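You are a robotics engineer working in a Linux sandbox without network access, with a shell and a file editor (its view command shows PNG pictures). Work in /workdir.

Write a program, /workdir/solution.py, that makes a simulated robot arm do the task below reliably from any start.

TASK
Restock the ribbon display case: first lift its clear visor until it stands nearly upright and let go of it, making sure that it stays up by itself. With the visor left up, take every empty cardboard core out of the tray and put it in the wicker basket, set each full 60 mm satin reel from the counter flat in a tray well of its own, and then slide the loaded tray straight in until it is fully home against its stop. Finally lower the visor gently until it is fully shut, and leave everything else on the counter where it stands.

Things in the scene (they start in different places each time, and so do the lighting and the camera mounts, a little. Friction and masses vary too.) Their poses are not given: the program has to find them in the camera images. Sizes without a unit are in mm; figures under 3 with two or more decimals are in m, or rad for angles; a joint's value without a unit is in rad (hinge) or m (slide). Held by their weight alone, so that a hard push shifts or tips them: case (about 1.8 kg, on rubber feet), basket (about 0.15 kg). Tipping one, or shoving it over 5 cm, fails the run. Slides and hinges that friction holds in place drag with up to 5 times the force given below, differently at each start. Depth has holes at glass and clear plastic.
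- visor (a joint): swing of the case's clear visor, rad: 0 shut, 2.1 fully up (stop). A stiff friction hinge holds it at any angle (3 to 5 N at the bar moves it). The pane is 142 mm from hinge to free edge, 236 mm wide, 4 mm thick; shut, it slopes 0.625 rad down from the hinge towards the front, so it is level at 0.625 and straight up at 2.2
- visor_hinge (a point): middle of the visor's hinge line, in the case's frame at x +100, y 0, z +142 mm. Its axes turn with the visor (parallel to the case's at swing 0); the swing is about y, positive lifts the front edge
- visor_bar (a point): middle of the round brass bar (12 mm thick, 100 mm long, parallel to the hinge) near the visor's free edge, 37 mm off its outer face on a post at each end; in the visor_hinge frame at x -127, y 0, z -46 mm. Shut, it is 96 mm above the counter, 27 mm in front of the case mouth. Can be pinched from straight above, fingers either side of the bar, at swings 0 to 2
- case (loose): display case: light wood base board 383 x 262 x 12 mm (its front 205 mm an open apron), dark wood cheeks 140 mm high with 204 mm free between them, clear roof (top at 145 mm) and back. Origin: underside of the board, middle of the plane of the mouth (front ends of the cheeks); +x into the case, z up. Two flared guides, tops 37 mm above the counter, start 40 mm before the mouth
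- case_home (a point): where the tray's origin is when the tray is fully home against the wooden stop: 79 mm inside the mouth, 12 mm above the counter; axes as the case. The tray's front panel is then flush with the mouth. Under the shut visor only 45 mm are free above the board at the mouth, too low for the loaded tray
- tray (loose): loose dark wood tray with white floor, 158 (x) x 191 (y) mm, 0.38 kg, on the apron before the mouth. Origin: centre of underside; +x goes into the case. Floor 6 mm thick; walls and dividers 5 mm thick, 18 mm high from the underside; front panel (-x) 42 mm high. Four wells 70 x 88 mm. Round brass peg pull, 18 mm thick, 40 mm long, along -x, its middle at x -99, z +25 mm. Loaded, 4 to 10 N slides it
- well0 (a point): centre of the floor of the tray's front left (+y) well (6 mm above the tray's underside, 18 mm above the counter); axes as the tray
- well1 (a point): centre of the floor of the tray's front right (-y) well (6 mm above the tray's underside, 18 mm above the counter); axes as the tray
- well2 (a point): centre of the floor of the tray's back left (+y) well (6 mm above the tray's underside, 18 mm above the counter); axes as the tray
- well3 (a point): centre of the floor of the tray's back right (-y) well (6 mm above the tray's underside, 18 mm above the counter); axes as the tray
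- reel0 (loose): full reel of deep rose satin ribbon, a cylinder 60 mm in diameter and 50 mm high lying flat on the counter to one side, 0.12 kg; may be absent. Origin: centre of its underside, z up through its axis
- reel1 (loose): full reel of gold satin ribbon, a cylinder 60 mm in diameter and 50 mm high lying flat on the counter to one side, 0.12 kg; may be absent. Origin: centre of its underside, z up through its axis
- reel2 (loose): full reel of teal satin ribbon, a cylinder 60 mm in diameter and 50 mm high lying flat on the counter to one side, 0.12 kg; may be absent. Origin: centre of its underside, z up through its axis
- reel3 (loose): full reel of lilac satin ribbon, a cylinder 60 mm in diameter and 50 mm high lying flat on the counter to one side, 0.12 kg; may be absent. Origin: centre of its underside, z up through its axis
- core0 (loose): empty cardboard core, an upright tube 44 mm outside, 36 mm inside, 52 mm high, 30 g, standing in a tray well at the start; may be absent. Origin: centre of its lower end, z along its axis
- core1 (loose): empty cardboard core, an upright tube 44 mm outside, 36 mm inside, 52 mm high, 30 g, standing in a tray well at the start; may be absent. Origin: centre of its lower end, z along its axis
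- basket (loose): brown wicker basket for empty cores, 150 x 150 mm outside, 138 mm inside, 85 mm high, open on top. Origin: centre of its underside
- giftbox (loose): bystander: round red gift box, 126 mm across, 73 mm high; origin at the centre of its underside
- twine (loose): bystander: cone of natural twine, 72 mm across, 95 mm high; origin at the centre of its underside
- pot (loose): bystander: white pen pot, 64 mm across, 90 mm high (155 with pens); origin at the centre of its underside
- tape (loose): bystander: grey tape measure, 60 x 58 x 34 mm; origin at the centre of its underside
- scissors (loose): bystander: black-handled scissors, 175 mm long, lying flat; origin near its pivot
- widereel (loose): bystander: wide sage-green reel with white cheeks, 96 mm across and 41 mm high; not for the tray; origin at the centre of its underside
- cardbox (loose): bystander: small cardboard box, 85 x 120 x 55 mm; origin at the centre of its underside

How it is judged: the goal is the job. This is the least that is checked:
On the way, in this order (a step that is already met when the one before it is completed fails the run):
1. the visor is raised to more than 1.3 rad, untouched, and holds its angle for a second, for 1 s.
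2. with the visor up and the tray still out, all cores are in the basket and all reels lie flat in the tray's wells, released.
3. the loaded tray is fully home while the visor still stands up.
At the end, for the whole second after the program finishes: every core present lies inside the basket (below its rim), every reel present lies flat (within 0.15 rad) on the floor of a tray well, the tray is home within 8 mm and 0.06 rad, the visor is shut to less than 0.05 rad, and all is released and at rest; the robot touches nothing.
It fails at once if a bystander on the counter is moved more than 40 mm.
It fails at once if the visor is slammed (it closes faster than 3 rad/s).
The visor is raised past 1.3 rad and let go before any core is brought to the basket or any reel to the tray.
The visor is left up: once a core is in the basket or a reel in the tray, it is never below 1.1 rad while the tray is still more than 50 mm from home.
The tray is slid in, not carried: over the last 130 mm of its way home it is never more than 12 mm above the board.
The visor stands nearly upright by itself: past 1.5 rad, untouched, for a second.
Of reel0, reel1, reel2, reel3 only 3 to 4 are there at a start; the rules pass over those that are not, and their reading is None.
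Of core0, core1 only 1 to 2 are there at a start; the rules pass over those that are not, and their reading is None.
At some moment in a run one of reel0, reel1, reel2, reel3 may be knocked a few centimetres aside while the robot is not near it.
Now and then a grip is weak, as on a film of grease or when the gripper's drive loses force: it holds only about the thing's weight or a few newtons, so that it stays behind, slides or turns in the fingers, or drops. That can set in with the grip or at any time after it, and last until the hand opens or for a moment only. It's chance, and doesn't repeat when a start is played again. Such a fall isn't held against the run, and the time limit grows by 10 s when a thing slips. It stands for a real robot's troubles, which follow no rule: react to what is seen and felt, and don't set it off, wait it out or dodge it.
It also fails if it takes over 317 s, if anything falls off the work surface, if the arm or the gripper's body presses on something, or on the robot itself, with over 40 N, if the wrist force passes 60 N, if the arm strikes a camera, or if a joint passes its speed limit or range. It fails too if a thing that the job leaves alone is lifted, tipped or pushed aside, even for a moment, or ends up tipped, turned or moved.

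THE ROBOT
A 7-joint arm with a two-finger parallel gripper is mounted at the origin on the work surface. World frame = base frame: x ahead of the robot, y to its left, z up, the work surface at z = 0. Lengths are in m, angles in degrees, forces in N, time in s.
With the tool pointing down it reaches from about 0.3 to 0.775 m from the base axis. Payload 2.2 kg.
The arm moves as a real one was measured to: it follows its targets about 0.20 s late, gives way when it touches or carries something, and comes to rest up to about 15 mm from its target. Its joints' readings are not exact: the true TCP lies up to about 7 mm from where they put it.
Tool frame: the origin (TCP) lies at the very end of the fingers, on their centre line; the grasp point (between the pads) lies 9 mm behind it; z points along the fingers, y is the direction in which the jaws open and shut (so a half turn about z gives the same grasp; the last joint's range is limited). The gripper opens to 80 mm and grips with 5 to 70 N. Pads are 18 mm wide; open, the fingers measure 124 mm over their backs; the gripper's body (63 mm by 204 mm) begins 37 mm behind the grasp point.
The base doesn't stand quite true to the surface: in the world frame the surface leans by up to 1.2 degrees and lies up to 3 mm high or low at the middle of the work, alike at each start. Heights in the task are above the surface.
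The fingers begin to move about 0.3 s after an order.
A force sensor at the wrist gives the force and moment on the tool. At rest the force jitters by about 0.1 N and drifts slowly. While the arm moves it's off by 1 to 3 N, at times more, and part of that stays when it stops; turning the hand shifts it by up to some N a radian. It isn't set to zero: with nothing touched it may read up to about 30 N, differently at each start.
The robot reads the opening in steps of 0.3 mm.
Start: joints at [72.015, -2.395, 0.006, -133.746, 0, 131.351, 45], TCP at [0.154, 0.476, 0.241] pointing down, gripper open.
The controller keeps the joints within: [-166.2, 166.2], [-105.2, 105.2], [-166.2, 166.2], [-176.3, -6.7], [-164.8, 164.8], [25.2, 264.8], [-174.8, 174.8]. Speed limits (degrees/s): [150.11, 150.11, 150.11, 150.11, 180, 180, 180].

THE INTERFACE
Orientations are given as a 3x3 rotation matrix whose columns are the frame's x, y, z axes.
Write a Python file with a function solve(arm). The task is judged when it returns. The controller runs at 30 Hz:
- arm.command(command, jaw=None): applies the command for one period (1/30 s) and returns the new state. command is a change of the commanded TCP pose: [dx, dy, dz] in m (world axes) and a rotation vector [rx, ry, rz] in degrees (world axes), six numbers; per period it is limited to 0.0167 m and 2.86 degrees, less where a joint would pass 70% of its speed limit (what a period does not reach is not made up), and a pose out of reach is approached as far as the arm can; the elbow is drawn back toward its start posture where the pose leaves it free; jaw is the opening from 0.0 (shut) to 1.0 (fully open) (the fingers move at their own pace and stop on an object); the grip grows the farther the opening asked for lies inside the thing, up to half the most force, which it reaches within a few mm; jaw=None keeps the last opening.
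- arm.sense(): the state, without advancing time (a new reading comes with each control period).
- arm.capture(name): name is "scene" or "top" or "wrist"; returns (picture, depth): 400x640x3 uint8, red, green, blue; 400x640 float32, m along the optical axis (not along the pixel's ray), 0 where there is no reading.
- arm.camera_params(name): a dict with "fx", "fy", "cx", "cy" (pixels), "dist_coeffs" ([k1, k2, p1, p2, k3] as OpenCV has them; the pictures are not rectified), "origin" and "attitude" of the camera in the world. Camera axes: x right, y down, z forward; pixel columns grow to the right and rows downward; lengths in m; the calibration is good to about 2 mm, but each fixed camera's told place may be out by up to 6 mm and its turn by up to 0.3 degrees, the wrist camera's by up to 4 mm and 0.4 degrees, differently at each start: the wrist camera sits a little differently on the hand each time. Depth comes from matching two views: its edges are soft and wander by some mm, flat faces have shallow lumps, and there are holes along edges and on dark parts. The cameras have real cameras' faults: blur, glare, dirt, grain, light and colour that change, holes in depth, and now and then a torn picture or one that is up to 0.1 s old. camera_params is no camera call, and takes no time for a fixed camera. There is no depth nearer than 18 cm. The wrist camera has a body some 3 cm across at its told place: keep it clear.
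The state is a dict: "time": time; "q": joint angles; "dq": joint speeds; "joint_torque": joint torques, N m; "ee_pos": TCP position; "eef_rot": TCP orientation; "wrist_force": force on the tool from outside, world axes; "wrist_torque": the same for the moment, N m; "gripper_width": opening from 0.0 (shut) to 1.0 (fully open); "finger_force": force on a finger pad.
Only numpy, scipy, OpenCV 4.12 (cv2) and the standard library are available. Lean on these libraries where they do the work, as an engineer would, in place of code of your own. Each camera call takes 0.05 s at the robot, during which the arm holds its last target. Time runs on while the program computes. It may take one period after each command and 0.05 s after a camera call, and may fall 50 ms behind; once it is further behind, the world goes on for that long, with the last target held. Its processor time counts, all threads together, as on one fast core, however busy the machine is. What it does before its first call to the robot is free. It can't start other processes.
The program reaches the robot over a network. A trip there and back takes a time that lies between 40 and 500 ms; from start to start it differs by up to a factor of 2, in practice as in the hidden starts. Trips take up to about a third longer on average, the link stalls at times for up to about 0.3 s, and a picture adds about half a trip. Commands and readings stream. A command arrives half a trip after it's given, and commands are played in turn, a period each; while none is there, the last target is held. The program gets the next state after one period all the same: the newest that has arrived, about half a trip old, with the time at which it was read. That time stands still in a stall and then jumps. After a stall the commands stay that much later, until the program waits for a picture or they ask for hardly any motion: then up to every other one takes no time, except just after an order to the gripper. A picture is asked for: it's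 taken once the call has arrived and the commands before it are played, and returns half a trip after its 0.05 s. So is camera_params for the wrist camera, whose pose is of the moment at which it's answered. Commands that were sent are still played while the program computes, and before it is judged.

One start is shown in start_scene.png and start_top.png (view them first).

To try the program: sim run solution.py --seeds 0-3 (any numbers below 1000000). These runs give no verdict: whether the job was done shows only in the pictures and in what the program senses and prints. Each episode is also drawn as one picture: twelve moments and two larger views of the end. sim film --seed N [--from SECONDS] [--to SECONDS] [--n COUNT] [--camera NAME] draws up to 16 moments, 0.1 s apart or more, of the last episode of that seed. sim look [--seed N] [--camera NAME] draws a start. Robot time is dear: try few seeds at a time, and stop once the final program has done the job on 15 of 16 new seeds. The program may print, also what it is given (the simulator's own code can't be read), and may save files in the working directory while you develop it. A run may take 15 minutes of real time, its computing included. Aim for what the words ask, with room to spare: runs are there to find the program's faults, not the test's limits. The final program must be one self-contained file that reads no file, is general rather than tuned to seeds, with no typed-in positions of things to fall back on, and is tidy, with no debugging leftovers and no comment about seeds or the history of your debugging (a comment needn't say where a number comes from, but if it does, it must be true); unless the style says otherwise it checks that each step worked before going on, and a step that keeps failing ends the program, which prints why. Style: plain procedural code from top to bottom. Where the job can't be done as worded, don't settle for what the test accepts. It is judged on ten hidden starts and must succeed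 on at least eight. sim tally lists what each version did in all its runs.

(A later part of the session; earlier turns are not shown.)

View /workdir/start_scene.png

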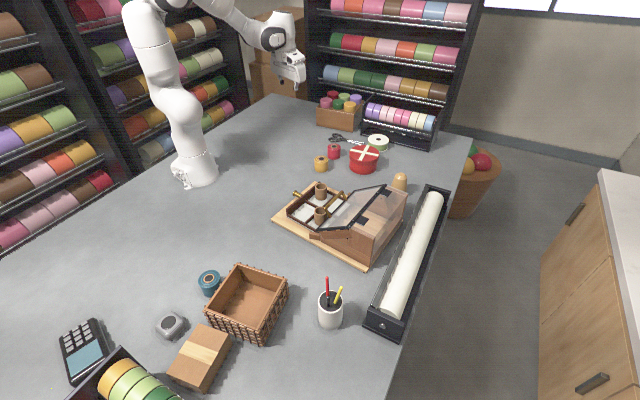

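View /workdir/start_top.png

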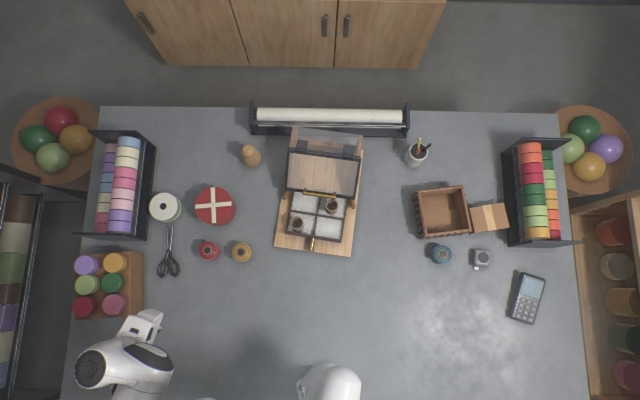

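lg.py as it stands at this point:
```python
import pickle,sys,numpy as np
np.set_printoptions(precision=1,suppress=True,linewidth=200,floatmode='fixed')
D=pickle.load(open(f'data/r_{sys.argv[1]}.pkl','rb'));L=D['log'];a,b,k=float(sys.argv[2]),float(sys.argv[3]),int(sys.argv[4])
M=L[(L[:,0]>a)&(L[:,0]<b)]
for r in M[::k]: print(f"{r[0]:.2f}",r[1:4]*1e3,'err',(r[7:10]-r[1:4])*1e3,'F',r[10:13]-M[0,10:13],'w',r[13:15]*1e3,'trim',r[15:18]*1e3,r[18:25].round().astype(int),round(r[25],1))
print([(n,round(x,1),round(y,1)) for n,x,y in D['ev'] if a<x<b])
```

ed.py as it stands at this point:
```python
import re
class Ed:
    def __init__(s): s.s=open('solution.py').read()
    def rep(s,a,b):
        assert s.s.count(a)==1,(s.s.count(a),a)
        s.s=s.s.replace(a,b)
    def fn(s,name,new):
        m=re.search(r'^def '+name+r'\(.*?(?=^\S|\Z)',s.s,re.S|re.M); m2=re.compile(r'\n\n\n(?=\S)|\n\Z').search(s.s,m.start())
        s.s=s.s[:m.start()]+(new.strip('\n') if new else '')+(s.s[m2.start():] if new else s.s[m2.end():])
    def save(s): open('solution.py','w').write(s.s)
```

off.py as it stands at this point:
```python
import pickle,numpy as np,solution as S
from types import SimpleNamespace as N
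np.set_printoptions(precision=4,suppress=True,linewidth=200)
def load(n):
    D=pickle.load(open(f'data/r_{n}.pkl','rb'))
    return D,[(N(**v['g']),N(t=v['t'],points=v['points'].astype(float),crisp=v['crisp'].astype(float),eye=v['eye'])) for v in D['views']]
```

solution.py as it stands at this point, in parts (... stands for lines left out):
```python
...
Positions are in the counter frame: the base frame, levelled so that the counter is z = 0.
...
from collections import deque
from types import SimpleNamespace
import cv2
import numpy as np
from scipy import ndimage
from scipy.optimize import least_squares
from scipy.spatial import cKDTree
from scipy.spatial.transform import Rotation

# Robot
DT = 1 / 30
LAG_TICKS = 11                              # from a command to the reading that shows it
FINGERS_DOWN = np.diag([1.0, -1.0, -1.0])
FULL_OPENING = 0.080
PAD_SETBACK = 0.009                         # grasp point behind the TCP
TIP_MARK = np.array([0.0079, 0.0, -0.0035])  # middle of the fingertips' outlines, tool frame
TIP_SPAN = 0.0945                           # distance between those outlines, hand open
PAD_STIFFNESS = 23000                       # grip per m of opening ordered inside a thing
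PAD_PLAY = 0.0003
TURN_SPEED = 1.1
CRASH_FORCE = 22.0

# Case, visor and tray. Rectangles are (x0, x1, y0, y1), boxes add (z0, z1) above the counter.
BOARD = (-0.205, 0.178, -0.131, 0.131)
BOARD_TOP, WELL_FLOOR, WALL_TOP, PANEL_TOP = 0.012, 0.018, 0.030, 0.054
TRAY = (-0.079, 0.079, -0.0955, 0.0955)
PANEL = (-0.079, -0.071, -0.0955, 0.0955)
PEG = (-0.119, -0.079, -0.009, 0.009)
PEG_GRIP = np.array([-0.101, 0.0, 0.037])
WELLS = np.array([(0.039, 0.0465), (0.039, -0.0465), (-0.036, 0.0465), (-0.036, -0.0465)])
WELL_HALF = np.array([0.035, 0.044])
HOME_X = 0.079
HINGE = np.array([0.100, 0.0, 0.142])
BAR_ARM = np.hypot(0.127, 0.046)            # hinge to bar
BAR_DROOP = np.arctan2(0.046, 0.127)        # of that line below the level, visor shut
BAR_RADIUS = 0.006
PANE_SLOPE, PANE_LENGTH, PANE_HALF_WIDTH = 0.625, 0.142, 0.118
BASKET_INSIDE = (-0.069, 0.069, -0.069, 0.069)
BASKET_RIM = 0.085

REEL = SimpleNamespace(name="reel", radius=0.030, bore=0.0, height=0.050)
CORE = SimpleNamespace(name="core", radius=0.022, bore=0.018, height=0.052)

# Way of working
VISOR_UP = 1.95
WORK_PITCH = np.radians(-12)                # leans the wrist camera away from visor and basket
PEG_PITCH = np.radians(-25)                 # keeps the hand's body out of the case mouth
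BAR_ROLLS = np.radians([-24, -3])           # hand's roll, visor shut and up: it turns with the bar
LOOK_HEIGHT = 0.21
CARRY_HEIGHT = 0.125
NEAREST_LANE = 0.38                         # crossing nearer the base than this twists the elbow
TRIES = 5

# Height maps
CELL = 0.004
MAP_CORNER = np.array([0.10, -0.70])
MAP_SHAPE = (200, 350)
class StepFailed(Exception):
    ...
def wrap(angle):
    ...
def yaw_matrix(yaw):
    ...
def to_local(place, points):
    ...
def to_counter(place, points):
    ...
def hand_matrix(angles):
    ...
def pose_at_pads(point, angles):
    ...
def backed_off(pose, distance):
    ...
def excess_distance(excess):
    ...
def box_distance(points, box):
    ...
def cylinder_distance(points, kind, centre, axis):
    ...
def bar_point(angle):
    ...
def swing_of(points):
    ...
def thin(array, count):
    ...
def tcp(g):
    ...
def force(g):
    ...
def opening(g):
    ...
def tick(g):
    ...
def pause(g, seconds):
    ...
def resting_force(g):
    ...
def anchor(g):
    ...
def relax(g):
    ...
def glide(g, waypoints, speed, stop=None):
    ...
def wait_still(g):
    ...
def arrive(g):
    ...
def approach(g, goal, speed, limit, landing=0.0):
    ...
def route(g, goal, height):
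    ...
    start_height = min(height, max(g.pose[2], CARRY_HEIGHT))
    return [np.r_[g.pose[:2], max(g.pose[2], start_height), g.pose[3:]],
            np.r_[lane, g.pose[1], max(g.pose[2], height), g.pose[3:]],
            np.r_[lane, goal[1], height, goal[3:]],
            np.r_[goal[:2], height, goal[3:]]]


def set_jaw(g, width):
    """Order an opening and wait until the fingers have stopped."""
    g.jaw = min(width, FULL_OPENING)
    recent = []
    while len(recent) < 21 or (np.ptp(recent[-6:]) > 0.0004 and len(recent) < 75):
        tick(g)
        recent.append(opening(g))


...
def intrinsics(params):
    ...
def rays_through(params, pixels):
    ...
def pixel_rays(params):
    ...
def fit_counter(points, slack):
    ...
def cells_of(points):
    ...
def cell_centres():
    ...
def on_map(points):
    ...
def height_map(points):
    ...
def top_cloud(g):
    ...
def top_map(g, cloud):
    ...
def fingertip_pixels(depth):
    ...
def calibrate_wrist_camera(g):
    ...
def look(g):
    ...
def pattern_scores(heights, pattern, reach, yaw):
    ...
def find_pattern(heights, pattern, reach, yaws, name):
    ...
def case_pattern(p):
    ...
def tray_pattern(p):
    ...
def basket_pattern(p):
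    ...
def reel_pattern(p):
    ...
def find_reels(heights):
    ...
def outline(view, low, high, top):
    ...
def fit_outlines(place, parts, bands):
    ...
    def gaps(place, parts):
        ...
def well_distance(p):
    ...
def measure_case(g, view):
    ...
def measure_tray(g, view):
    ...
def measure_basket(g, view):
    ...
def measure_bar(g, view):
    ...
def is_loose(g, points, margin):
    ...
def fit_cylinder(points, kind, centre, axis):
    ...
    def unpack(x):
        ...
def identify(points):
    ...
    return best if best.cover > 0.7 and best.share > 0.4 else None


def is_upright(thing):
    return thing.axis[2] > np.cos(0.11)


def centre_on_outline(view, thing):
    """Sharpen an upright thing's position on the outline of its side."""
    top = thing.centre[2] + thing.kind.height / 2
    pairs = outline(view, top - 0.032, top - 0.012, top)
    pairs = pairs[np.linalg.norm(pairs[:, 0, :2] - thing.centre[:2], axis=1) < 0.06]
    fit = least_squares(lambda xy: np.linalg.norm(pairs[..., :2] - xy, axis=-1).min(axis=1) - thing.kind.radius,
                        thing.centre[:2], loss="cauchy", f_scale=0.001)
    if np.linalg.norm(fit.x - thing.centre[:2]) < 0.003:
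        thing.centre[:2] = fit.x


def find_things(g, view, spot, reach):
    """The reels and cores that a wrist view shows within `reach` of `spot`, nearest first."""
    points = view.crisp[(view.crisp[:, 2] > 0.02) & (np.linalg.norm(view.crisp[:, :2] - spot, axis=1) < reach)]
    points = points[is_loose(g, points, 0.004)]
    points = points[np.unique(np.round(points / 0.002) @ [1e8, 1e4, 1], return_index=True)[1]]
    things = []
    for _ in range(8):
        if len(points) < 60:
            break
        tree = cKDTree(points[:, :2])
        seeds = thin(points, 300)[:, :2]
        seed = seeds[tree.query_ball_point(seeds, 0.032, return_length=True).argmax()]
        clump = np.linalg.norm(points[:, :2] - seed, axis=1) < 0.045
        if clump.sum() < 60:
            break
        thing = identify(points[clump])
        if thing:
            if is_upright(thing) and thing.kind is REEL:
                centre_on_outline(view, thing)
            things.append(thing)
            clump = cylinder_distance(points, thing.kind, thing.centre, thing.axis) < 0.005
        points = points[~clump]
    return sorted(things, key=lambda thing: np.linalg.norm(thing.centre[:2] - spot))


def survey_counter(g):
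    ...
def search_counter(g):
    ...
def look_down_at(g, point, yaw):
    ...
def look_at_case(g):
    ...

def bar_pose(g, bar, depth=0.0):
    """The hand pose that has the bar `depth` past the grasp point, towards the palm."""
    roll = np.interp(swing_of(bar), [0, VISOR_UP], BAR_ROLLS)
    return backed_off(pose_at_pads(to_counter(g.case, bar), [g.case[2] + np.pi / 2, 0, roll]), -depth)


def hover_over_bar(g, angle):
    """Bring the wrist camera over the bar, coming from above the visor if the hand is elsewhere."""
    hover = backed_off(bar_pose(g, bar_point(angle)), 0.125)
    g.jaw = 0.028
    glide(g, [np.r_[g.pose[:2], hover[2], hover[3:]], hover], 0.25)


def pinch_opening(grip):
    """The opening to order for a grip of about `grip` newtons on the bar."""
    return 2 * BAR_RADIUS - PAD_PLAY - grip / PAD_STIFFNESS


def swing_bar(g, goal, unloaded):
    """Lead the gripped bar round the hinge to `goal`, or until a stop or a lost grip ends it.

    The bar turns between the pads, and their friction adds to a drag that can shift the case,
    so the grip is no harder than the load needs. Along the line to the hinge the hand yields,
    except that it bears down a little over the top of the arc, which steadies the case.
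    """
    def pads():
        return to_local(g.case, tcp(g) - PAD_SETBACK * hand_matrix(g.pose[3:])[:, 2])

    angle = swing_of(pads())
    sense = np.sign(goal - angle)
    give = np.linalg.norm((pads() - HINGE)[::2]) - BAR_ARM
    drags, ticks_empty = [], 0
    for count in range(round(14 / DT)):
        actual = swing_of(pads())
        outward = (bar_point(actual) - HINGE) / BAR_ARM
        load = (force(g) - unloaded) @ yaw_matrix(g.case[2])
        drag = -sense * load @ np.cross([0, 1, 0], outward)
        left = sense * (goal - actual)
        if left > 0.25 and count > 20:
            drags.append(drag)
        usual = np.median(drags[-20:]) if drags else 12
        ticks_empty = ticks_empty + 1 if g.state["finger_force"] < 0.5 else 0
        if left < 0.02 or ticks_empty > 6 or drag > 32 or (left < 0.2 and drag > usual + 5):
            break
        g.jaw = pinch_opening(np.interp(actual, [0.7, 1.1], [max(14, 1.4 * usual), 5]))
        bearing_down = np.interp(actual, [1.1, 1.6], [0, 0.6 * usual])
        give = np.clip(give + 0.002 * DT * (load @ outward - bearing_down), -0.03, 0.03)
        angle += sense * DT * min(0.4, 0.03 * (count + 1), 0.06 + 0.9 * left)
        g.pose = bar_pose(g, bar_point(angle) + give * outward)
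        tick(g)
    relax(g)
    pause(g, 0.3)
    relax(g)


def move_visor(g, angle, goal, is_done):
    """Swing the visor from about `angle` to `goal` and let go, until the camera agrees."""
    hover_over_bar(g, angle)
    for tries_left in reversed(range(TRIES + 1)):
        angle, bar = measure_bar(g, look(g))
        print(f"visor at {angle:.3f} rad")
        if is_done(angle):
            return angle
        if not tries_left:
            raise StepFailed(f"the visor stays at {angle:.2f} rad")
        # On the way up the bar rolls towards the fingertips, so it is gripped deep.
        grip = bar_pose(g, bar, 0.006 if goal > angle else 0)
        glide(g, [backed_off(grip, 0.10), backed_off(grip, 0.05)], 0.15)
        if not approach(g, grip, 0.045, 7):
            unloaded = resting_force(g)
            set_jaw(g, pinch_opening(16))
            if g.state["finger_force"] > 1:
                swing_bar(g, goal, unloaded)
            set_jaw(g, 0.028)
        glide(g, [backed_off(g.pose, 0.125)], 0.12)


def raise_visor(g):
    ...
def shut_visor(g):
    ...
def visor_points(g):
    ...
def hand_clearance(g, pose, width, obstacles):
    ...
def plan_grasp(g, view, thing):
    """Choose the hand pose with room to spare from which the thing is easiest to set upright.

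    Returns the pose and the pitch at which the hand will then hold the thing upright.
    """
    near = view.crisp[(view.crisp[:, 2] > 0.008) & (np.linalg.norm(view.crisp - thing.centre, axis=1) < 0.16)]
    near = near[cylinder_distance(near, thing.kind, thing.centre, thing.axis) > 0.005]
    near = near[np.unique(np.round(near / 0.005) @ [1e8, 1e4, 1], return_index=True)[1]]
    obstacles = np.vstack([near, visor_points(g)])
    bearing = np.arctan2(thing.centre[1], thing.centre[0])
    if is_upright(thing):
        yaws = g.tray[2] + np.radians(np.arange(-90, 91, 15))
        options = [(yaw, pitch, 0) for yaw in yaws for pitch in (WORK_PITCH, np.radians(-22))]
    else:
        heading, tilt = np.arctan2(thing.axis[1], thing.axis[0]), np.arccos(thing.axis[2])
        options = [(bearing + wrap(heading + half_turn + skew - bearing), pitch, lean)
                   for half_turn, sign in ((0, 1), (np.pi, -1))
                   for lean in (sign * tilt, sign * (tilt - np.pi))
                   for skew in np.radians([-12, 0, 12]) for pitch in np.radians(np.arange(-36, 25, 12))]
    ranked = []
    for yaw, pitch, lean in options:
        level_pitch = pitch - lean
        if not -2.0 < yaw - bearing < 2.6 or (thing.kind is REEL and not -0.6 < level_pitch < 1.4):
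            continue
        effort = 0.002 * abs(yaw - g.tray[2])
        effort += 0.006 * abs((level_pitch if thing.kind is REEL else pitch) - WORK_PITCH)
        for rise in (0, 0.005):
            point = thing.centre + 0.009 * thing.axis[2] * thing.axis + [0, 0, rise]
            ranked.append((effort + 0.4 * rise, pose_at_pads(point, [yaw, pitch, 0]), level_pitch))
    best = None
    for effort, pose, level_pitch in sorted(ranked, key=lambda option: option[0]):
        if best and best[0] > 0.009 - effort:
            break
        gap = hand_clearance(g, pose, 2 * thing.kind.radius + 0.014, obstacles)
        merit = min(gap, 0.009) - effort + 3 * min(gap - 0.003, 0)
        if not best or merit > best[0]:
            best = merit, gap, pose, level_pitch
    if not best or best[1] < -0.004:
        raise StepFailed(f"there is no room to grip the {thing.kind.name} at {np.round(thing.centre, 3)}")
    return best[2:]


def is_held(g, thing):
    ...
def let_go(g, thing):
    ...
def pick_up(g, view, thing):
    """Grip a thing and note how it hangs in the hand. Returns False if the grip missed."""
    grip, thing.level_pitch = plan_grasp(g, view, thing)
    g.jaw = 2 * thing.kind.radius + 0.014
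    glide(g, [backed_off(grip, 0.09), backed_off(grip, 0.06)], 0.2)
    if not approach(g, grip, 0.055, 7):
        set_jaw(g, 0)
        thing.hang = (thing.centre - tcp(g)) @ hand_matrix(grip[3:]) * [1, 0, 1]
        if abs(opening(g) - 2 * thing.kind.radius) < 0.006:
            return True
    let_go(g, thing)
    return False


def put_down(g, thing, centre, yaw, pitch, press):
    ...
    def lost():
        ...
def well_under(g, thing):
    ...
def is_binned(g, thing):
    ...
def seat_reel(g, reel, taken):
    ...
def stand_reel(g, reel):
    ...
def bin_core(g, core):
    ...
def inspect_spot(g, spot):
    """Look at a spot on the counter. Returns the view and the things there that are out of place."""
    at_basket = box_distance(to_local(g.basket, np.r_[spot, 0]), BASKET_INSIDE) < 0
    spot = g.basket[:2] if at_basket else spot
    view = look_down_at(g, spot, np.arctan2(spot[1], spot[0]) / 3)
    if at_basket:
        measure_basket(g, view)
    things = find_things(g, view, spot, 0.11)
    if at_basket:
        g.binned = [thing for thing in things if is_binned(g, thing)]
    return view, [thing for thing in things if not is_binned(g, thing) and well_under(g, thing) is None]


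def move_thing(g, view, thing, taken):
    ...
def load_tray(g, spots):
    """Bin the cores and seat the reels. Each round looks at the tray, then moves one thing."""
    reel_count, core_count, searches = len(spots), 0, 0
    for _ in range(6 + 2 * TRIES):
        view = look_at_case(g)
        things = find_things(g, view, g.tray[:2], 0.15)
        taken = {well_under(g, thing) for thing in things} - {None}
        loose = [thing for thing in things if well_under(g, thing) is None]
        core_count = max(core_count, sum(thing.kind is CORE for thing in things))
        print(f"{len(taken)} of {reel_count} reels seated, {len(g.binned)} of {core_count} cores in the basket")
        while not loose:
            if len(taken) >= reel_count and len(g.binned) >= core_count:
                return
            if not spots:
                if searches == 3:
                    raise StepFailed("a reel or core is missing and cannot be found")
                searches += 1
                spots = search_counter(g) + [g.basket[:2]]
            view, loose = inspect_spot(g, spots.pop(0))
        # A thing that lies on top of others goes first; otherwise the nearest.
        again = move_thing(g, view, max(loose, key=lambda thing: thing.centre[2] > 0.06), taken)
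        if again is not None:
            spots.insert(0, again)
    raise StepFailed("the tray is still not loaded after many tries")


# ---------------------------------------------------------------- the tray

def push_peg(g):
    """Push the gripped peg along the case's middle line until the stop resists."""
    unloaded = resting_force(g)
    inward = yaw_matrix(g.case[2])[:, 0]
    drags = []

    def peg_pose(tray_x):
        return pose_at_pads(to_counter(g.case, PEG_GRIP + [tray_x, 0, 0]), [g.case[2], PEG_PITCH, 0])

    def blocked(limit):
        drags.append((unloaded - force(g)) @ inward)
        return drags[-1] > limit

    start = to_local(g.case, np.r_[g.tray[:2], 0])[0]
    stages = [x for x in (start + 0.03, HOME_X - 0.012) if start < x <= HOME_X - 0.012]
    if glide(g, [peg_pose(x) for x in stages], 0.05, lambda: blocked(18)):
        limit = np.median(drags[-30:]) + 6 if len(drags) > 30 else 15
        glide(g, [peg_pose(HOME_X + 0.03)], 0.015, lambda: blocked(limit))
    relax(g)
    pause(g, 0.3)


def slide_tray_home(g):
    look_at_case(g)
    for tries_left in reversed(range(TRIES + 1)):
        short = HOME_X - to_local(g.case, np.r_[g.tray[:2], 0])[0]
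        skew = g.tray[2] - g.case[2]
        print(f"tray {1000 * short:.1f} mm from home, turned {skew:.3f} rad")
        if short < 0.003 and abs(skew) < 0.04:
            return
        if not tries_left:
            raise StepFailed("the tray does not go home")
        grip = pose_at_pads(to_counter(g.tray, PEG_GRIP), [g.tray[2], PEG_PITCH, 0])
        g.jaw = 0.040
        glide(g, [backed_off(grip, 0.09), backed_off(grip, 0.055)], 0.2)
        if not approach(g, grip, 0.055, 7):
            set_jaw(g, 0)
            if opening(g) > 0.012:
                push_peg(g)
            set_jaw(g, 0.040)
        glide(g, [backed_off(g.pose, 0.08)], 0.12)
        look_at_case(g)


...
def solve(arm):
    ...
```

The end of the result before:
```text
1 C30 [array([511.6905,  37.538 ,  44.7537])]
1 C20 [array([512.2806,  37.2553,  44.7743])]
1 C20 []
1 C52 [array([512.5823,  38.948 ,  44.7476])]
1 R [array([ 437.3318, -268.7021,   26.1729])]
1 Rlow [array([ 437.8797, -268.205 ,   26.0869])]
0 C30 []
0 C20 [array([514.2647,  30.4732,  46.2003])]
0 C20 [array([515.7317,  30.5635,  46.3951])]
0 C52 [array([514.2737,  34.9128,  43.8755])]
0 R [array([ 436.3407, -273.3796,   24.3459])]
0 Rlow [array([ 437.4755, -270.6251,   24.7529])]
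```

```bash
cd /workdir; python3 lg.py 0.34050 132 141 6 | cut -c1-75,100-190;  python3 lg.py 0.34050 141 148 8 | cut -c1-190
```

```text
132.03 [500.4 -24.5 210.0] err [ 8.2  0.4 -4.1] F [0.0 0.0 0.0] w [80.0 40.  3   -1   -6 -142   -2  152   44] 0.0
132.23 [497.6 -24.4 207.3] err [11.0  0.2 -1.4] F [-0.0  0.1  0.0] w [80.0  [   3   -1   -6 -142   -2  152   44] 0.0
132.43 [477.1 -23.3 187.3] err [30.8 -0.8 17.7] F [ 0.2 -0.6  0.9] w [75.2  [   3   -1   -5 -142   -2  152   44] 0.0
132.63 [449.1 -21.8 160.2] err [48.6 -1.9 30.2] F [ 1.3 -0.1 -0.2] w [56.1  [   3   -1   -5 -146   -2  157   44] 0.0
132.83 [421.2 -20.3 133.0] err [50.1 -2.4 28.5] F [-0.3  0.8 -0.6] w [40.7  [   2   -1   -5 -153   -2  168   45] 0.0
133.03 [404.5 -19.5 104.7] err [37.6 -1.9 32.6] F [-1.8  0.8 -1.5] w [40.0  [  -2   -1   -3 -160  -13  178   54] 0.0
133.23 [411.1 -19.8  81.9] err [19.4 -1.0 48.0] F [-0.7 -0.4 -0.5] w [40.0  [  -9    0   -1 -161  -36  182   73] 0.0
133.43 [412.6 -19.9  78.7] err [16.0 -0.1 45.9] F [-0.8  0.7 -0.1] w [40.0  [  -8    2   -6 -158  -60  183   93] 0.0
133.63 [412.6 -19.9  78.7] err [20.7 -2.1 37.0] F [ 0.0  0.2 -0.5] w [40.0  [  -5    5  -10 -155  -67  184  100] 0.0
133.83 [412.6 -19.9  78.7] err [23.4 -1.1 33.4] F [-0.3  0.2 -0.4] w [40.0  [  -4    6  -11 -155  -67  184  101] 0.0
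134.03 [436.2 -20.9 111.8] err [ 0.1 -0.1  0.2] F [-0.3  0.1  0.0] w [40.0  [  -3    6  -12 -155  -67  184  101] 0.0
134.23 [430.4 -20.7 103.6] err [ 6.0 -0.7  8.6] F [ 0.2 -0.2  0.1] w [40.0  [  -2    6  -13 -155  -67  184  101] 0.0
134.43 [421.5 -20.3  91.1] err [ 9.0  1.5 19.9] F [-0.3  0.1 -0.1] w [40.0  [   3    7  -19 -153  -83  186  115] 0.0
134.63 [413.4 -20.0  79.9] err [11.8  8.8 26.7] F [0.0 0.6 0.7] w [40.0 40.  1    8  -16 -148 -106  186  139] 0.0
134.82 [412.6 -19.9  78.7] err [ 7.6 10.3 17.5] F [-0.7 -0.1 -0.2] w [40.0  [ -14   10    1 -145 -123  184  158] 0.0
135.03 [412.6 -19.9  78.7] err [ 8.0  5.6 12.6] F [ 0.0 -0.2 -0.6] w [40.0  [ -24   11   11 -144 -126  183  160] 0.0
135.23 [412.6 -19.9  78.7] err [ 9.8  5.8 13.3] F [-0.3 -0.2 -0.1] w [40.0  [ -29   12   15 -144 -126  182  160] 0.0
135.43 [412.6 -19.9  78.7] err [12.1  6.4 14.6] F [-0.4  0.1 -0.3] w [40.0  [ -32   12   18 -144 -125  182  159] 0.0
135.63 [412.6 -19.9  78.7] err [14.4  6.0 15.2] F [-0.7 -0.1  0.0] w [40.0  [ -35   12   21 -144 -124  181  157] 0.0
135.83 [427.7 -14.1  93.8] err [ 0.0  0.0 -0.0] F [-0.5 -0.1 -0.1] w [40.0  [ -37   12   23 -145 -123  181  155] 0.0
136.03 [424.2 -15.4  90.3] err [3.4 1.4 3.3] F [-0.5 -0.0 -0.2] w [40.0 40.-40   12   25 -145 -122  180  154] 0.0
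136.23 [414.6 -19.1  80.7] err [11.6  4.5 11.3] F [ 0.3 -0.3  0.6] w [40.0  [ -42   13   28 -145 -122  180  154] 0.0
136.43 [412.6 -19.9  78.7] err [5.1 2.1 5.0] F [-0.2  0.3 -0.2] w [40.0 40.-46   13   31 -146 -124  177  154] 0.0
136.62 [412.6 -19.9  78.7] err [-0.1 -0.3 -0.2] F [-0.4  0.1 -0.2] w [40.0  [ -49   14   34 -147 -125  176  155] 0.0
136.83 [412.6 -19.9  78.7] err [ 0.4  0.2 -0.1] F [-0.4  0.0 -0.1] w [40.0  [ -50   14   35 -147 -125  176  155] 0.0
137.03 [416.2 -19.7  72.1] err [-3.0  0.4  7.0] F [-0.2 -0.0 -0.2] w [40.0 .3] [ -52   15   37 -147 -125  176  155] 0.0
137.23 [420.9 -19.9  62.2] err [-6.8 -0.6 14.1] F [-0.8 -0.2  0.0] w [40.0 .4] [ -53   15   38 -147 -125  174  155] 0.0
137.43 [425.4 -20.2  52.4] err [-12.0  -0.6  14.1] F [-0.4 -0.1  0.1] w [40  0.7] [ -54   17   39 -147 -125  172  154] 0.0
137.63 [426.6 -20.2  49.8] err [-10.2  -0.2   7.1] F [-0.2  0.0 -0.1] w [40  2.0] [ -55   20   40 -146 -125  170  153] 0.0
137.83 [428.0 -20.3  47.0] err [-5.7 -0.4  5.3] F [-0.1  0.2 -0.1] w [40.0 .9] [ -55   22   40 -145 -125  169  152] 0.0
138.03 [431.9 -20.5  38.4] err [-7.2 -0.1 11.0] F [-0.4 -0.1  0.3] w [40.0 .5] [ -56   23   41 -145 -125  168  151] 0.0
138.23 [435.1 -20.7  31.6] err [-6.9 -0.8 12.5] F [-0.2  0.1  0.3] w [40.0  [ -56   25   41 -144 -125  167  151] 0.0
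138.43 [436.0 -20.7  29.8] err [-4.3 -0.3  7.3] F [-0.2 -0.1 -0.5] w [40.0  [ -56   27   41 -144 -125  166  150] 0.0
138.63 [436.8 -20.8  28.0] err [-3.5  0.7  4.1] F [-0.5  0.5 -0.3] w [40.0 .7] [ -57   28   41 -143 -125  165  150] 0.0
138.83 [436.9 -20.8  27.9] err [-1.5 -0.2  2.6] F [-0.1  0.0  0.0] w [40.0 .4] [ -57   29   41 -143 -125  165  149] 0.0
139.03 [435.5 -21.1  30.3] err [ 0.1  0.4 -0.7] F [-0.5  0.1  0.0] w [40.0 .0] [ -57   30   42 -143 -125  164  149] 0.0
139.23 [435.5 -21.1  30.3] err [ 0.4  0.7 -0.9] F [-0.5  0.1 -0.1] w [40.0 .0] [ -58   30   42 -143 -125  164  149] 0.0
139.43 [435.5 -21.1  30.3] err [ 0.6  0.6 -0.8] F [-0.4 -0.2  0.1] w [24.3 .0] [ -58   30   42 -143 -125  164  149] 0.0
139.63 [435.5 -21.1  30.3] err [ 0.8  1.2 -0.8] F [-1.6  0.2  0.6] w [17.1 .0] [ -58   30   42 -143 -125  164  148] 34.8
139.83 [435.5 -21.1  30.3] err [ 0.8  1.2 -0.8] F [-1.8  0.2  0.6] w [17.1 .0] [ -58   30   43 -143 -125  164  148] 34.8
140.03 [438.7 -21.5  30.1] err [-2.4  1.7 -0.6] F [-2.4  0.3  0.7] w [17.1 .0] [ -58   30   43 -143 -125  164  148] 34.8
140.23 [448.2 -22.9  29.7] err [-11.9   3.0  -0.2] F [-1.8  0.8  1.8] w [17 -0.0] [ -59   30   43 -143 -125  164  148] 34.7
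140.43 [457.7 -24.2  29.2] err [-18.9   3.4   0.3] F [-2.7  0.2 -0.5] w [17 -0.0] [ -59   31   43 -142 -125  164  146] 34.7
140.63 [467.3 -25.2  28.9] err [-20.7   1.9   0.6] F [-2.7  0.7  2.0] w [17 -0.0] [ -59   32   43 -141 -125  164  144] 35.0
140.83 [477.3 -25.2  28.8] err [-22.0  -0.9   0.7] F [-2.9  0.7  1.7] w [17 -0.0] [ -59   32   42 -140 -124  164  142] 35.0
[('approach', 133.4, 138.9), ('set_jaw', 138.9, 139.7), ('push_peg', 139.7,
141.03 [487.2 -25.1  28.8] err [-23.1  -1.8   0.7] F [0.0 0.0 0.0] w [17.1  0.0] trim [ 0.1  0.0 -0.0] [ -58   33   42 -139 -122  165  140] 35.0
141.30 [500.5 -25.0  28.8] err [-22.7  -1.5   0.7] F [ 0.3 -0.2  0.1] w [17.1  0.0] trim [ 0.1  0.0 -0.0] [ -56   34   41 -137 -119  165  137] 35.0
141.57 [513.7 -24.8  28.8] err [-22.8  -1.5   0.8] F [-0.0 -0.0 -0.1] w [17.1  0.0] trim [ 0.0  0.0 -0.0] [ -54   35   39 -135 -117  165  135] 35.0
141.83 [527.0 -24.7  28.8] err [-23.0  -1.4   0.8] F [ 0.0  0.1 -0.2] w [17.1  0.0] trim [ 0.0  0.0 -0.0] [ -51   35   38 -133 -114  166  133] 35.0
142.10 [540.3 -24.6  28.8] err [-23.2  -1.3   0.8] F [-0.1  0.0 -0.4] w [17.1  0.0] trim [ 0.0  0.0 -0.0] [ -49   36   36 -131 -111  166  130] 35.0
142.37 [553.6 -24.5  28.8] err [-23.3  -1.1   0.9] F [ 0.1 -0.6 -0.3] w [17.1  0.0] trim [ 0.0  0.0 -0.0] [ -46   36   34 -129 -108  167  128] 35.0
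142.63 [566.8 -24.3  28.8] err [-23.6  -0.9   0.9] F [0.4 0.0 0.1] w [17.1  0.0] trim [ 0.0  0.0 -0.0] [ -43   37   31 -127 -104  168  125] 35.0
142.90 [580.1 -24.2  28.8] err [-23.8  -0.8   1.0] F [-0.0 -0.2  0.5] w [17.1  0.0] trim [ 0.0  0.0 -0.0] [ -41   37   29 -125 -100  169  122] 35.0
143.17 [585.1 -24.1  28.8] err [-15.8  -0.5   1.1] F [ 0.3  0.3 -0.4] w [17.1  0.0] trim [ 0.0  0.0 -0.0] [ -38   38   26 -123  -96  170  119] 35.0
143.43 [587.6 -24.1  28.8] err [-11.6  -0.1   1.0] F [-1.0 -0.0  4.3] w [17.1  0.0] trim [ 0.0  0.0 -0.0] [ -35   38   24 -122  -94  172  118] 35.0
143.70 [591.6 -24.1  28.8] err [-11.0   0.1   0.9] F [-1.6 -0.3  5.3] w [17.1  0.0] trim [ 0.0  0.0 -0.0] [ -33   38   21 -121  -92  173  117] 35.0
143.97 [595.6 -24.0  28.8] err [-10.5   0.3   0.9] F [-1.3 -0.3  4.8] w [17.1  0.0] trim [ 0.0  0.0 -0.0] [ -30   38   19 -120  -90  174  116] 35.0
144.23 [599.6 -24.0  28.8] err [-10.5   0.4   1.0] F [-1.5 -0.3  5.2] w [17.1  0.0] trim [ 0.0  0.0 -0.0] [ -28   37   17 -120  -87  176  114] 35.0
144.50 [603.6 -24.0  28.8] err [-10.5   0.4   1.0] F [-1.0 -0.1  5.0] w [17.1  0.0] trim [ 0.0  0.0 -0.0] [ -25   37   14 -120  -84  177  112] 35.0
144.77 [607.6 -23.9  28.8] err [-10.5   0.4   1.1] F [-1.2 -0.1  4.6] w [17.1  0.0] trim [ 0.0  0.0 -0.0] [ -23   37   12 -120  -80  178  110] 35.0
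145.03 [611.6 -23.9  28.8] err [-10.8   0.0   0.9] F [-3.1  0.2  4.8] w [17.1  0.0] trim [ 0.0  0.0 -0.0] [ -21   37   10 -119  -77  179  107] 35.0
145.30 [615.6 -23.9  28.8] err [-11.6  -1.0   0.4] F [-4.1  0.1  2.8] w [17.1  0.0] trim [ 0.0  0.0 -0.0] [ -19   37    8 -119  -73  179  104] 35.0
145.57 [619.6 -23.8  28.8] err [-12.5  -1.0   0.0] F [-4.6 -0.2  2.2] w [17.1  0.0] trim [ 0.0  0.0 -0.0] [ -17   37    6 -120  -68  180  100] 35.0
145.83 [609.1 -24.8  28.7] err [ 0.4 -0.0 -0.2] F [-8.6 -0.5  5.6] w [17.1  0.0] trim [0.0 0.0 0.0] [ -15   37    5 -120  -64  180   96] 37.9
146.10 [609.1 -24.8  28.7] err [ 0.1  0.1 -0.6] F [-2.1 -0.2  5.0] w [17.1 40.0] trim [0.0 0.0 0.0] [ -12   37    2 -121  -61  183   95] 37.1
146.37 [609.1 -24.8  28.7] err [ 0.3  0.2 -0.6] F [-2.0  0.1  4.6] w [17.1 40.0] trim [0.0 0.0 0.0] [ -10   37    0 -121  -57  184   92] 37.1
146.63 [609.1 -24.8  28.7] err [-0.5 -1.7 -2.5] F [ 2.5 -0.0 -2.0] w [33.5 40.0] trim [0.0 0.0 0.0] [  -9   37   -1 -122  -52  184   88] 0.0
146.90 [609.1 -24.8  28.7] err [-0.1 -1.8 -3.4] F [ 2.2 -0.1 -1.4] w [40.0 40.0] trim [0.0 0.0 0.0] [  -8   37   -2 -123  -48  184   84] 0.2
147.17 [606.9 -24.8  33.3] err [ 2.2 -1.6 -8.6] F [ 2.2 -0.2 -1.6] w [40.0 40.0] trim [0.0 0.0 0.0] [  -7   37   -2 -123  -44  185   81] 0.2
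147.43 [594.6 -24.9  59.8] err [ 14.0  -1.8 -34.1] F [ 2.5 -0.1 -2.2] w [40.0 40.0] trim [0.0 0.0 0.0] [  -7   37   -2 -124  -41  185   78] 0.0
147.70 [581.7 -25.0  87.4] err [ 21.6  -0.0 -39.7] F [ 1.8  0.5 -2.0] w [40.0 40.0] trim [0.0 0.0 0.0] [  -7   33   -1 -127  -38  185   75] 0.0
147.97 [575.3 -25.1 101.2] err [ 17.0   1.0 -23.7] F [ 3.3 -0.2 -1.9] w [40.0 40.0] trim [0.0 0.0 0.0] [ -10   28    2 -131  -35  184   71] 0.0
[('set_jaw', 146.1, 146.9)]
```

```bash
cd /workdir; python3 - <<'E'
from ed import Ed
e=Ed()
e.rep("TIP_MARK = np.array([0.0079, 0.0, -0.0035])  # middle of the fingertips' outlines, tool frame","TIP_MARK = np.array([0.0079, -0.002, -0.0035])  # middle of the fingertips' outlines, tool frame")
e.rep("WORK_PITCH = np.radians(-12) ","WORK_PITCH = np.radians(-6)  ")
e.rep("PEG_PITCH = np.radians(-25)                 # keeps the hand's body out of the case mouth","HOME_PITCH = np.radians(-12)                # keeps the hand's body out of the case mouth")
e.rep("np.radians([-24, -3]) ","np.radians([-18, 0])  ")
e.rep("PEG_GRIP = np.array([-0.101, 0.0, 0.037])","PEG_GRIP = np.array([-0.101, 0.0, 0.037])\nPEG_RADIUS = 0.009")
e.fn('identify','''
def disc_centre(flat_points):
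    """Where a disc the size of a reel covers most of the area that the 2-D points fill."""
    radius = round(1000 * REEL.radius)
    corner = flat_points.min(axis=0) - REEL.radius
    cells = np.round(1000 * (flat_points - corner)).astype(int)
    filled = np.zeros(cells.max(axis=0) + radius, np.float32)
    filled[tuple(cells.T)] = 1
    filled = cv2.morphologyEx(filled, cv2.MORPH_CLOSE, np.ones((3, 3)))
    disc = np.hypot(*(np.indices((2 * radius + 1,) * 2) - radius)) <= radius
    covered = cv2.filter2D(filled, -1, disc.astype(np.float32), borderType=cv2.BORDER_CONSTANT)
    peaks, _ = ndimage.label(covered > 0.99 * covered.max())
    return corner + np.argwhere(peaks == peaks.flat[covered.argmax()]).mean(axis=0) / 1000


def centre_on_face(points, thing):
    """Sharpen a thing's position on its upper face, which the cylinder fit leaves slack."""
    across = np.linalg.svd(thing.axis[None])[2][1:]
    offsets = points - thing.centre
    face = offsets[np.abs(offsets @ thing.axis - thing.kind.height / 2) < 0.003] @ across.T
    face = face[np.linalg.norm(face, axis=1) < thing.kind.radius + 0.007]
    if len(face) > 100:
        thing.centre = thing.centre + disc_centre(face) @ across


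def identify(points, seed):
    """The reel or core, standing or fallen, that best explains the points round `seed`, or None."""
    points = points[np.linalg.norm(points[:, :2] - seed, axis=1) < 0.040]
    points = points[np.unique(np.round(points / 0.002) @ [1e8, 1e4, 1], return_index=True)[1]]
    inner = points[np.linalg.norm(points[:, :2] - seed, axis=1) < 0.032]
    if len(inner) < 60:
        return None
    top = np.percentile(inner[:, 2], 95)
    middle = inner[inner[:, 2] > top - 0.012, :2].mean(axis=0)
    for kind in (REEL, CORE):
        fit = fit_cylinder(inner, kind, np.r_[middle, top - kind.height / 2], np.array([0, 0, 1.0]))
        if fit.cover > 0.85 and fit.share > 0.85:
            return fit
    guesses = [(kind, top - kind.height / 2, [0, 0, 1.0]) for kind in (REEL, CORE)]
    guesses += [(kind, top - kind.radius, [np.cos(heading), np.sin(heading), 0])
                for kind in (REEL, CORE) for heading in np.radians([0, 45, 90, 135])]
    fits = [fit_cylinder(points, kind, np.r_[middle, height], np.array(axis)) for kind, height, axis in guesses]
    best = max(fits, key=lambda fit: fit.score)
    return best if best.cover > 0.65 and best.share > 0.4 else None
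''')
e.fn('centre_on_outline','')
e.fn('find_things','''
def find_things(g, view, spot, reach):
    """The reels and cores that a wrist view shows within `reach` of `spot`, nearest first."""
    points = view.crisp[(view.crisp[:, 2] > 0.02) & (np.linalg.norm(view.crisp[:, :2] - spot, axis=1) < reach + 0.035)]
    points = points[is_loose(g, points, 0.004)]
    things = []
    for _ in range(8):
        if len(points) < 200:
            break
        seed = disc_centre(points[:, :2])
        thing = identify(points, seed)
        if thing:
            if thing.kind is REEL and thing.axis[2] > 0.7:
                centre_on_face(view.crisp, thing)
            things.append(thing)
            points = points[cylinder_distance(points, thing.kind, thing.centre, thing.axis) > 0.004]
        else:
            points = points[np.linalg.norm(points[:, :2] - seed, axis=1) > 0.03]
    things = [thing for thing in things if np.linalg.norm(thing.centre[:2] - spot) < reach]
    return sorted(things, key=lambda thing: np.linalg.norm(thing.centre[:2] - spot))
''')
e.rep("things = find_things(g, view, spot, 0.11)","things = find_things(g, view, spot, 0.09)")
e.rep("find_things(g, view, g.tray[:2], 0.15)","find_things(g, view, g.tray[:2], 0.13)")
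e.rep("(WORK_PITCH, np.radians(-22))","(WORK_PITCH, np.radians(-18))")
e.rep('''        for rise in (0, 0.005):''','''        # Fingers that point far outwards straighten the wrist, and the arm then swings about.
        effort += 0.01 * max(-np.sin(pitch) * np.cos(yaw - bearing) - 0.1, 0)
        for rise in (0, 0.005):''')
e.rep('''def pinch_opening(grip):
    """The opening to order for a grip of about `grip` newtons on the bar."""
    return 2 * BAR_RADIUS - PAD_PLAY - grip / PAD_STIFFNESS


''','')
e.rep('''def set_jaw(''','''def pinch_opening(radius, grip):
    """The opening to order for a grip of about `grip` newtons on something round."""
    return 2 * radius - PAD_PLAY - grip / PAD_STIFFNESS


def set_jaw(''')
e.rep("pinch_opening(np.interp","pinch_opening(BAR_RADIUS, np.interp")
e.rep("pinch_opening(16)","pinch_opening(BAR_RADIUS, 16)")
e.rep('''    def pads():
        return to_local(g.case, tcp(g) - PAD_SETBACK * hand_matrix(g.pose[3:])[:, 2])

''','')
e.s=e.s.replace("swing_of(pads())","swing_of(pads_in_case(g))").replace("(pads() - HINGE)","(pads_in_case(g) - HINGE)")
e.rep('''def hover_over_bar(''','''def pads_in_case(g):
    return to_local(g.case, tcp(g) - PAD_SETBACK * hand_matrix(g.pose[3:])[:, 2])


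def hover_over_bar(''')
e.rep('''            set_jaw(g, 0.028)
        glide(g, [backed_off(g.pose, 0.125)], 0.12)
''','''        leave_bar(g)
''')
e.rep("g.jaw = 0.028\n","g.jaw = BAR_OPENING\n")
e.rep("LOOK_HEIGHT = ","BAR_OPENING = 0.028                         # leaves room for a finger between bar and pane\nLOOK_HEIGHT = ")
e.rep('''def move_visor(''','''def leave_bar(g):
    """Let go and draw the fingers straight off the bar, so that they do not catch it."""
    at_bar = np.r_[tcp(g), g.pose[3:]]
    set_jaw(g, BAR_OPENING if swing_of(pads_in_case(g)) > 1 else 0.040)
    approach(g, backed_off(at_bar, 0.03), 0.05, 6)
    g.jaw = BAR_OPENING
    glide(g, [backed_off(at_bar, 0.125)], 0.15)


def move_visor(''')
e.rep("return pose_at_pads(to_counter(g.case, PEG_GRIP + [tray_x, 0, 0]), [g.case[2], PEG_PITCH, 0])","pitch = np.interp(tray_x, [-0.04, HOME_X - 0.012], [0, HOME_PITCH])\n        return pose_at_pads(to_counter(g.case, PEG_GRIP + [tray_x, 0, 0]), [g.case[2], pitch, 0])")
e.rep('''    def peg_pose(tray_x):
        pitch = np.interp(tray_x, [-0.04, HOME_X - 0.012], [0, HOME_PITCH])
        return pose_at_pads(to_counter(g.case, PEG_GRIP + [tray_x, 0, 0]), [g.case[2], pitch, 0])
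''','''    def peg_pose(tray_x):
        return pose_at_pads(to_counter(g.case, PEG_GRIP + [tray_x, 0, 0]), [g.case[2], peg_pitch(tray_x), 0])
''')
e.rep('''def push_peg(g):''','''def peg_pitch(tray_x):
    return np.interp(tray_x, [-0.05, HOME_X - 0.012], [0, HOME_PITCH])


def push_peg(g):''')
e.rep("[g.tray[2], PEG_PITCH, 0])","[g.tray[2], peg_pitch(HOME_X - short), 0])")
e.rep('''            set_jaw(g, 0)
            if opening(g) > 0.012:''','''            set_jaw(g, pinch_opening(PEG_RADIUS, 20))
            if g.state["finger_force"] > 1:''')
e.rep("if short < 0.003 and","if short < 0.002 and")
e.rep("np.median(drags[-30:]) + 6","np.median(drags[-30:]) + 5")
e.save()
E
python3 - <<'E'
from off import *
import time
for n in ['0.32745','0.34050','0.31706']:
    D,V=load(n)
    for g,v in V:
        if 26<v.t<131:
            t0=time.process_time();T=S.find_things(g,v,v.eye[:2]-[.02,0],.11);dt=time.process_time()-t0
            def wl(t):
                p=S.to_local(g.tray,t.centre);d=p[:2]-S.WELLS;i=np.linalg.norm(d,axis=1).argmin()
                return f"w{i}{(d[i]*1e3).round(1)}" if np.linalg.norm(d[i])<.04 else (t.centre[:2]*1e3).round(1)
            print(round(v.t),round(dt,2),' | '.join(f"{t.kind.name} {wl(t)} c{t.cover:.2f} s{t.share:.2f}" for t in T))
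E
```

```text
28 0.05 core w1[-4.4 -1. ] c1.00 s1.00
44 0.56 core [600.9 372.2] c1.00 s0.99
47 0.02 
50 0.03 reel [ 432.7 -284. ] c0.94 s0.97
64 0.05 reel w1[ 1.5 -2.3] c1.00 s0.95
67 0.2 reel [439.4 277.1] c0.99 s0.96
82 0.06 reel w1[ 1.7 -3.1] c0.99 s0.97 | reel w0[ 1.1 -3.3] c0.99 s0.97
85 0.02 reel [392.5 420.7] c1.00 s0.97
100 0.08 reel w1[ 1.6 -3. ] c0.97 s0.95 | reel w0[ 1.1 -3.1] c0.94 s0.97 | reel w2[ 2.4 -2.4] c1.00 s0.95
102 0.08 reel w1[ 1.4 -2.5] c1.00 s0.95 | reel w0[ 0.5 -2.8] c1.00 s0.96 | reel w2[ 2.3 -2.2] c1.00 s0.95
118 0.59 
122 0.01 
27 0.09 core w1[-0.  -0.7] c1.00 s1.00 | core w2[  7.8 -16. ] c1.00 s0.99
42 0.21 core [609.4 379.5] c1.00 s0.99
45 0.04 core w1[ 0.2 -0.6] c1.00 s1.00
61 0.21 core [607.5 379.4] c1.00 s1.00 | core [549.  359.9] c1.00 s1.00
64 0.02 
67 0.02 reel [ 417.8 -270. ] c0.94 s0.97
81 0.04 reel w1[-0.9 -2.6] c0.99 s0.96
84 0.04 reel [393.4 336.1] c0.99 s0.97 | reel [428.8 382.2] c1.00 s0.96
99 0.06 reel w0[-6.  -2.4] c1.00 s0.97 | reel w1[-1. -2.] c1.00 s0.96
112 0.05 reel w1[-0.9 -2.5] c1.00 s0.96 | reel w0[ 1.8 -2.9] c1.00 s0.96
116 0.17 reel [434.4 391.9] c0.99 s0.96
130 0.08 reel w1[-1.  -2.3] c0.99 s0.97 | reel w0[ 1.3 -3.1] c1.00 s0.95 | reel w2[-0.9 -2.1] c1.00 s0.95
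28 0.07 core w1[-2.7  5.1] c1.00 s1.00 | core w2[ 2.8 -5.7] c1.00 s1.00
43 0.16 core [602.6 335.1] c1.00 s0.99
46 0.04 core w1[-2.1  5.2] c1.00 s1.00
62 0.05 core [602.4 335.4] c1.00 s0.99 | core [555.3 366.6] c0.96 s0.99
64 0.02 
67 0.02 reel [ 423.  -276.4] c0.96 s0.96
82 0.03 reel w1[-3.3 -1.9] c1.00 s0.97
85 0.18 reel [433.6 273.8] c0.99 s0.96
100 0.05 reel w1[-3.2 -2.1] c1.00 s0.96 | reel w0[ 0.1 -2. ] c1.00 s0.97
103 0.14 reel [412.7 378.7] c0.97 s0.97
118 0.08 reel w1[-2.9 -2.9] c1.00 s0.97 | reel w0[ 0.3 -3.3] c1.00 s0.96 | reel w2[ 2.  -2.9] c1.00 s0.96
120 0.08 reel w1[-3.3 -2.2] c1.00 s0.95 | reel w0[ 0.2 -2.1] c1.00 s0.96 | reel w2[ 1.6 -1.5] c1.00 s0.96
```

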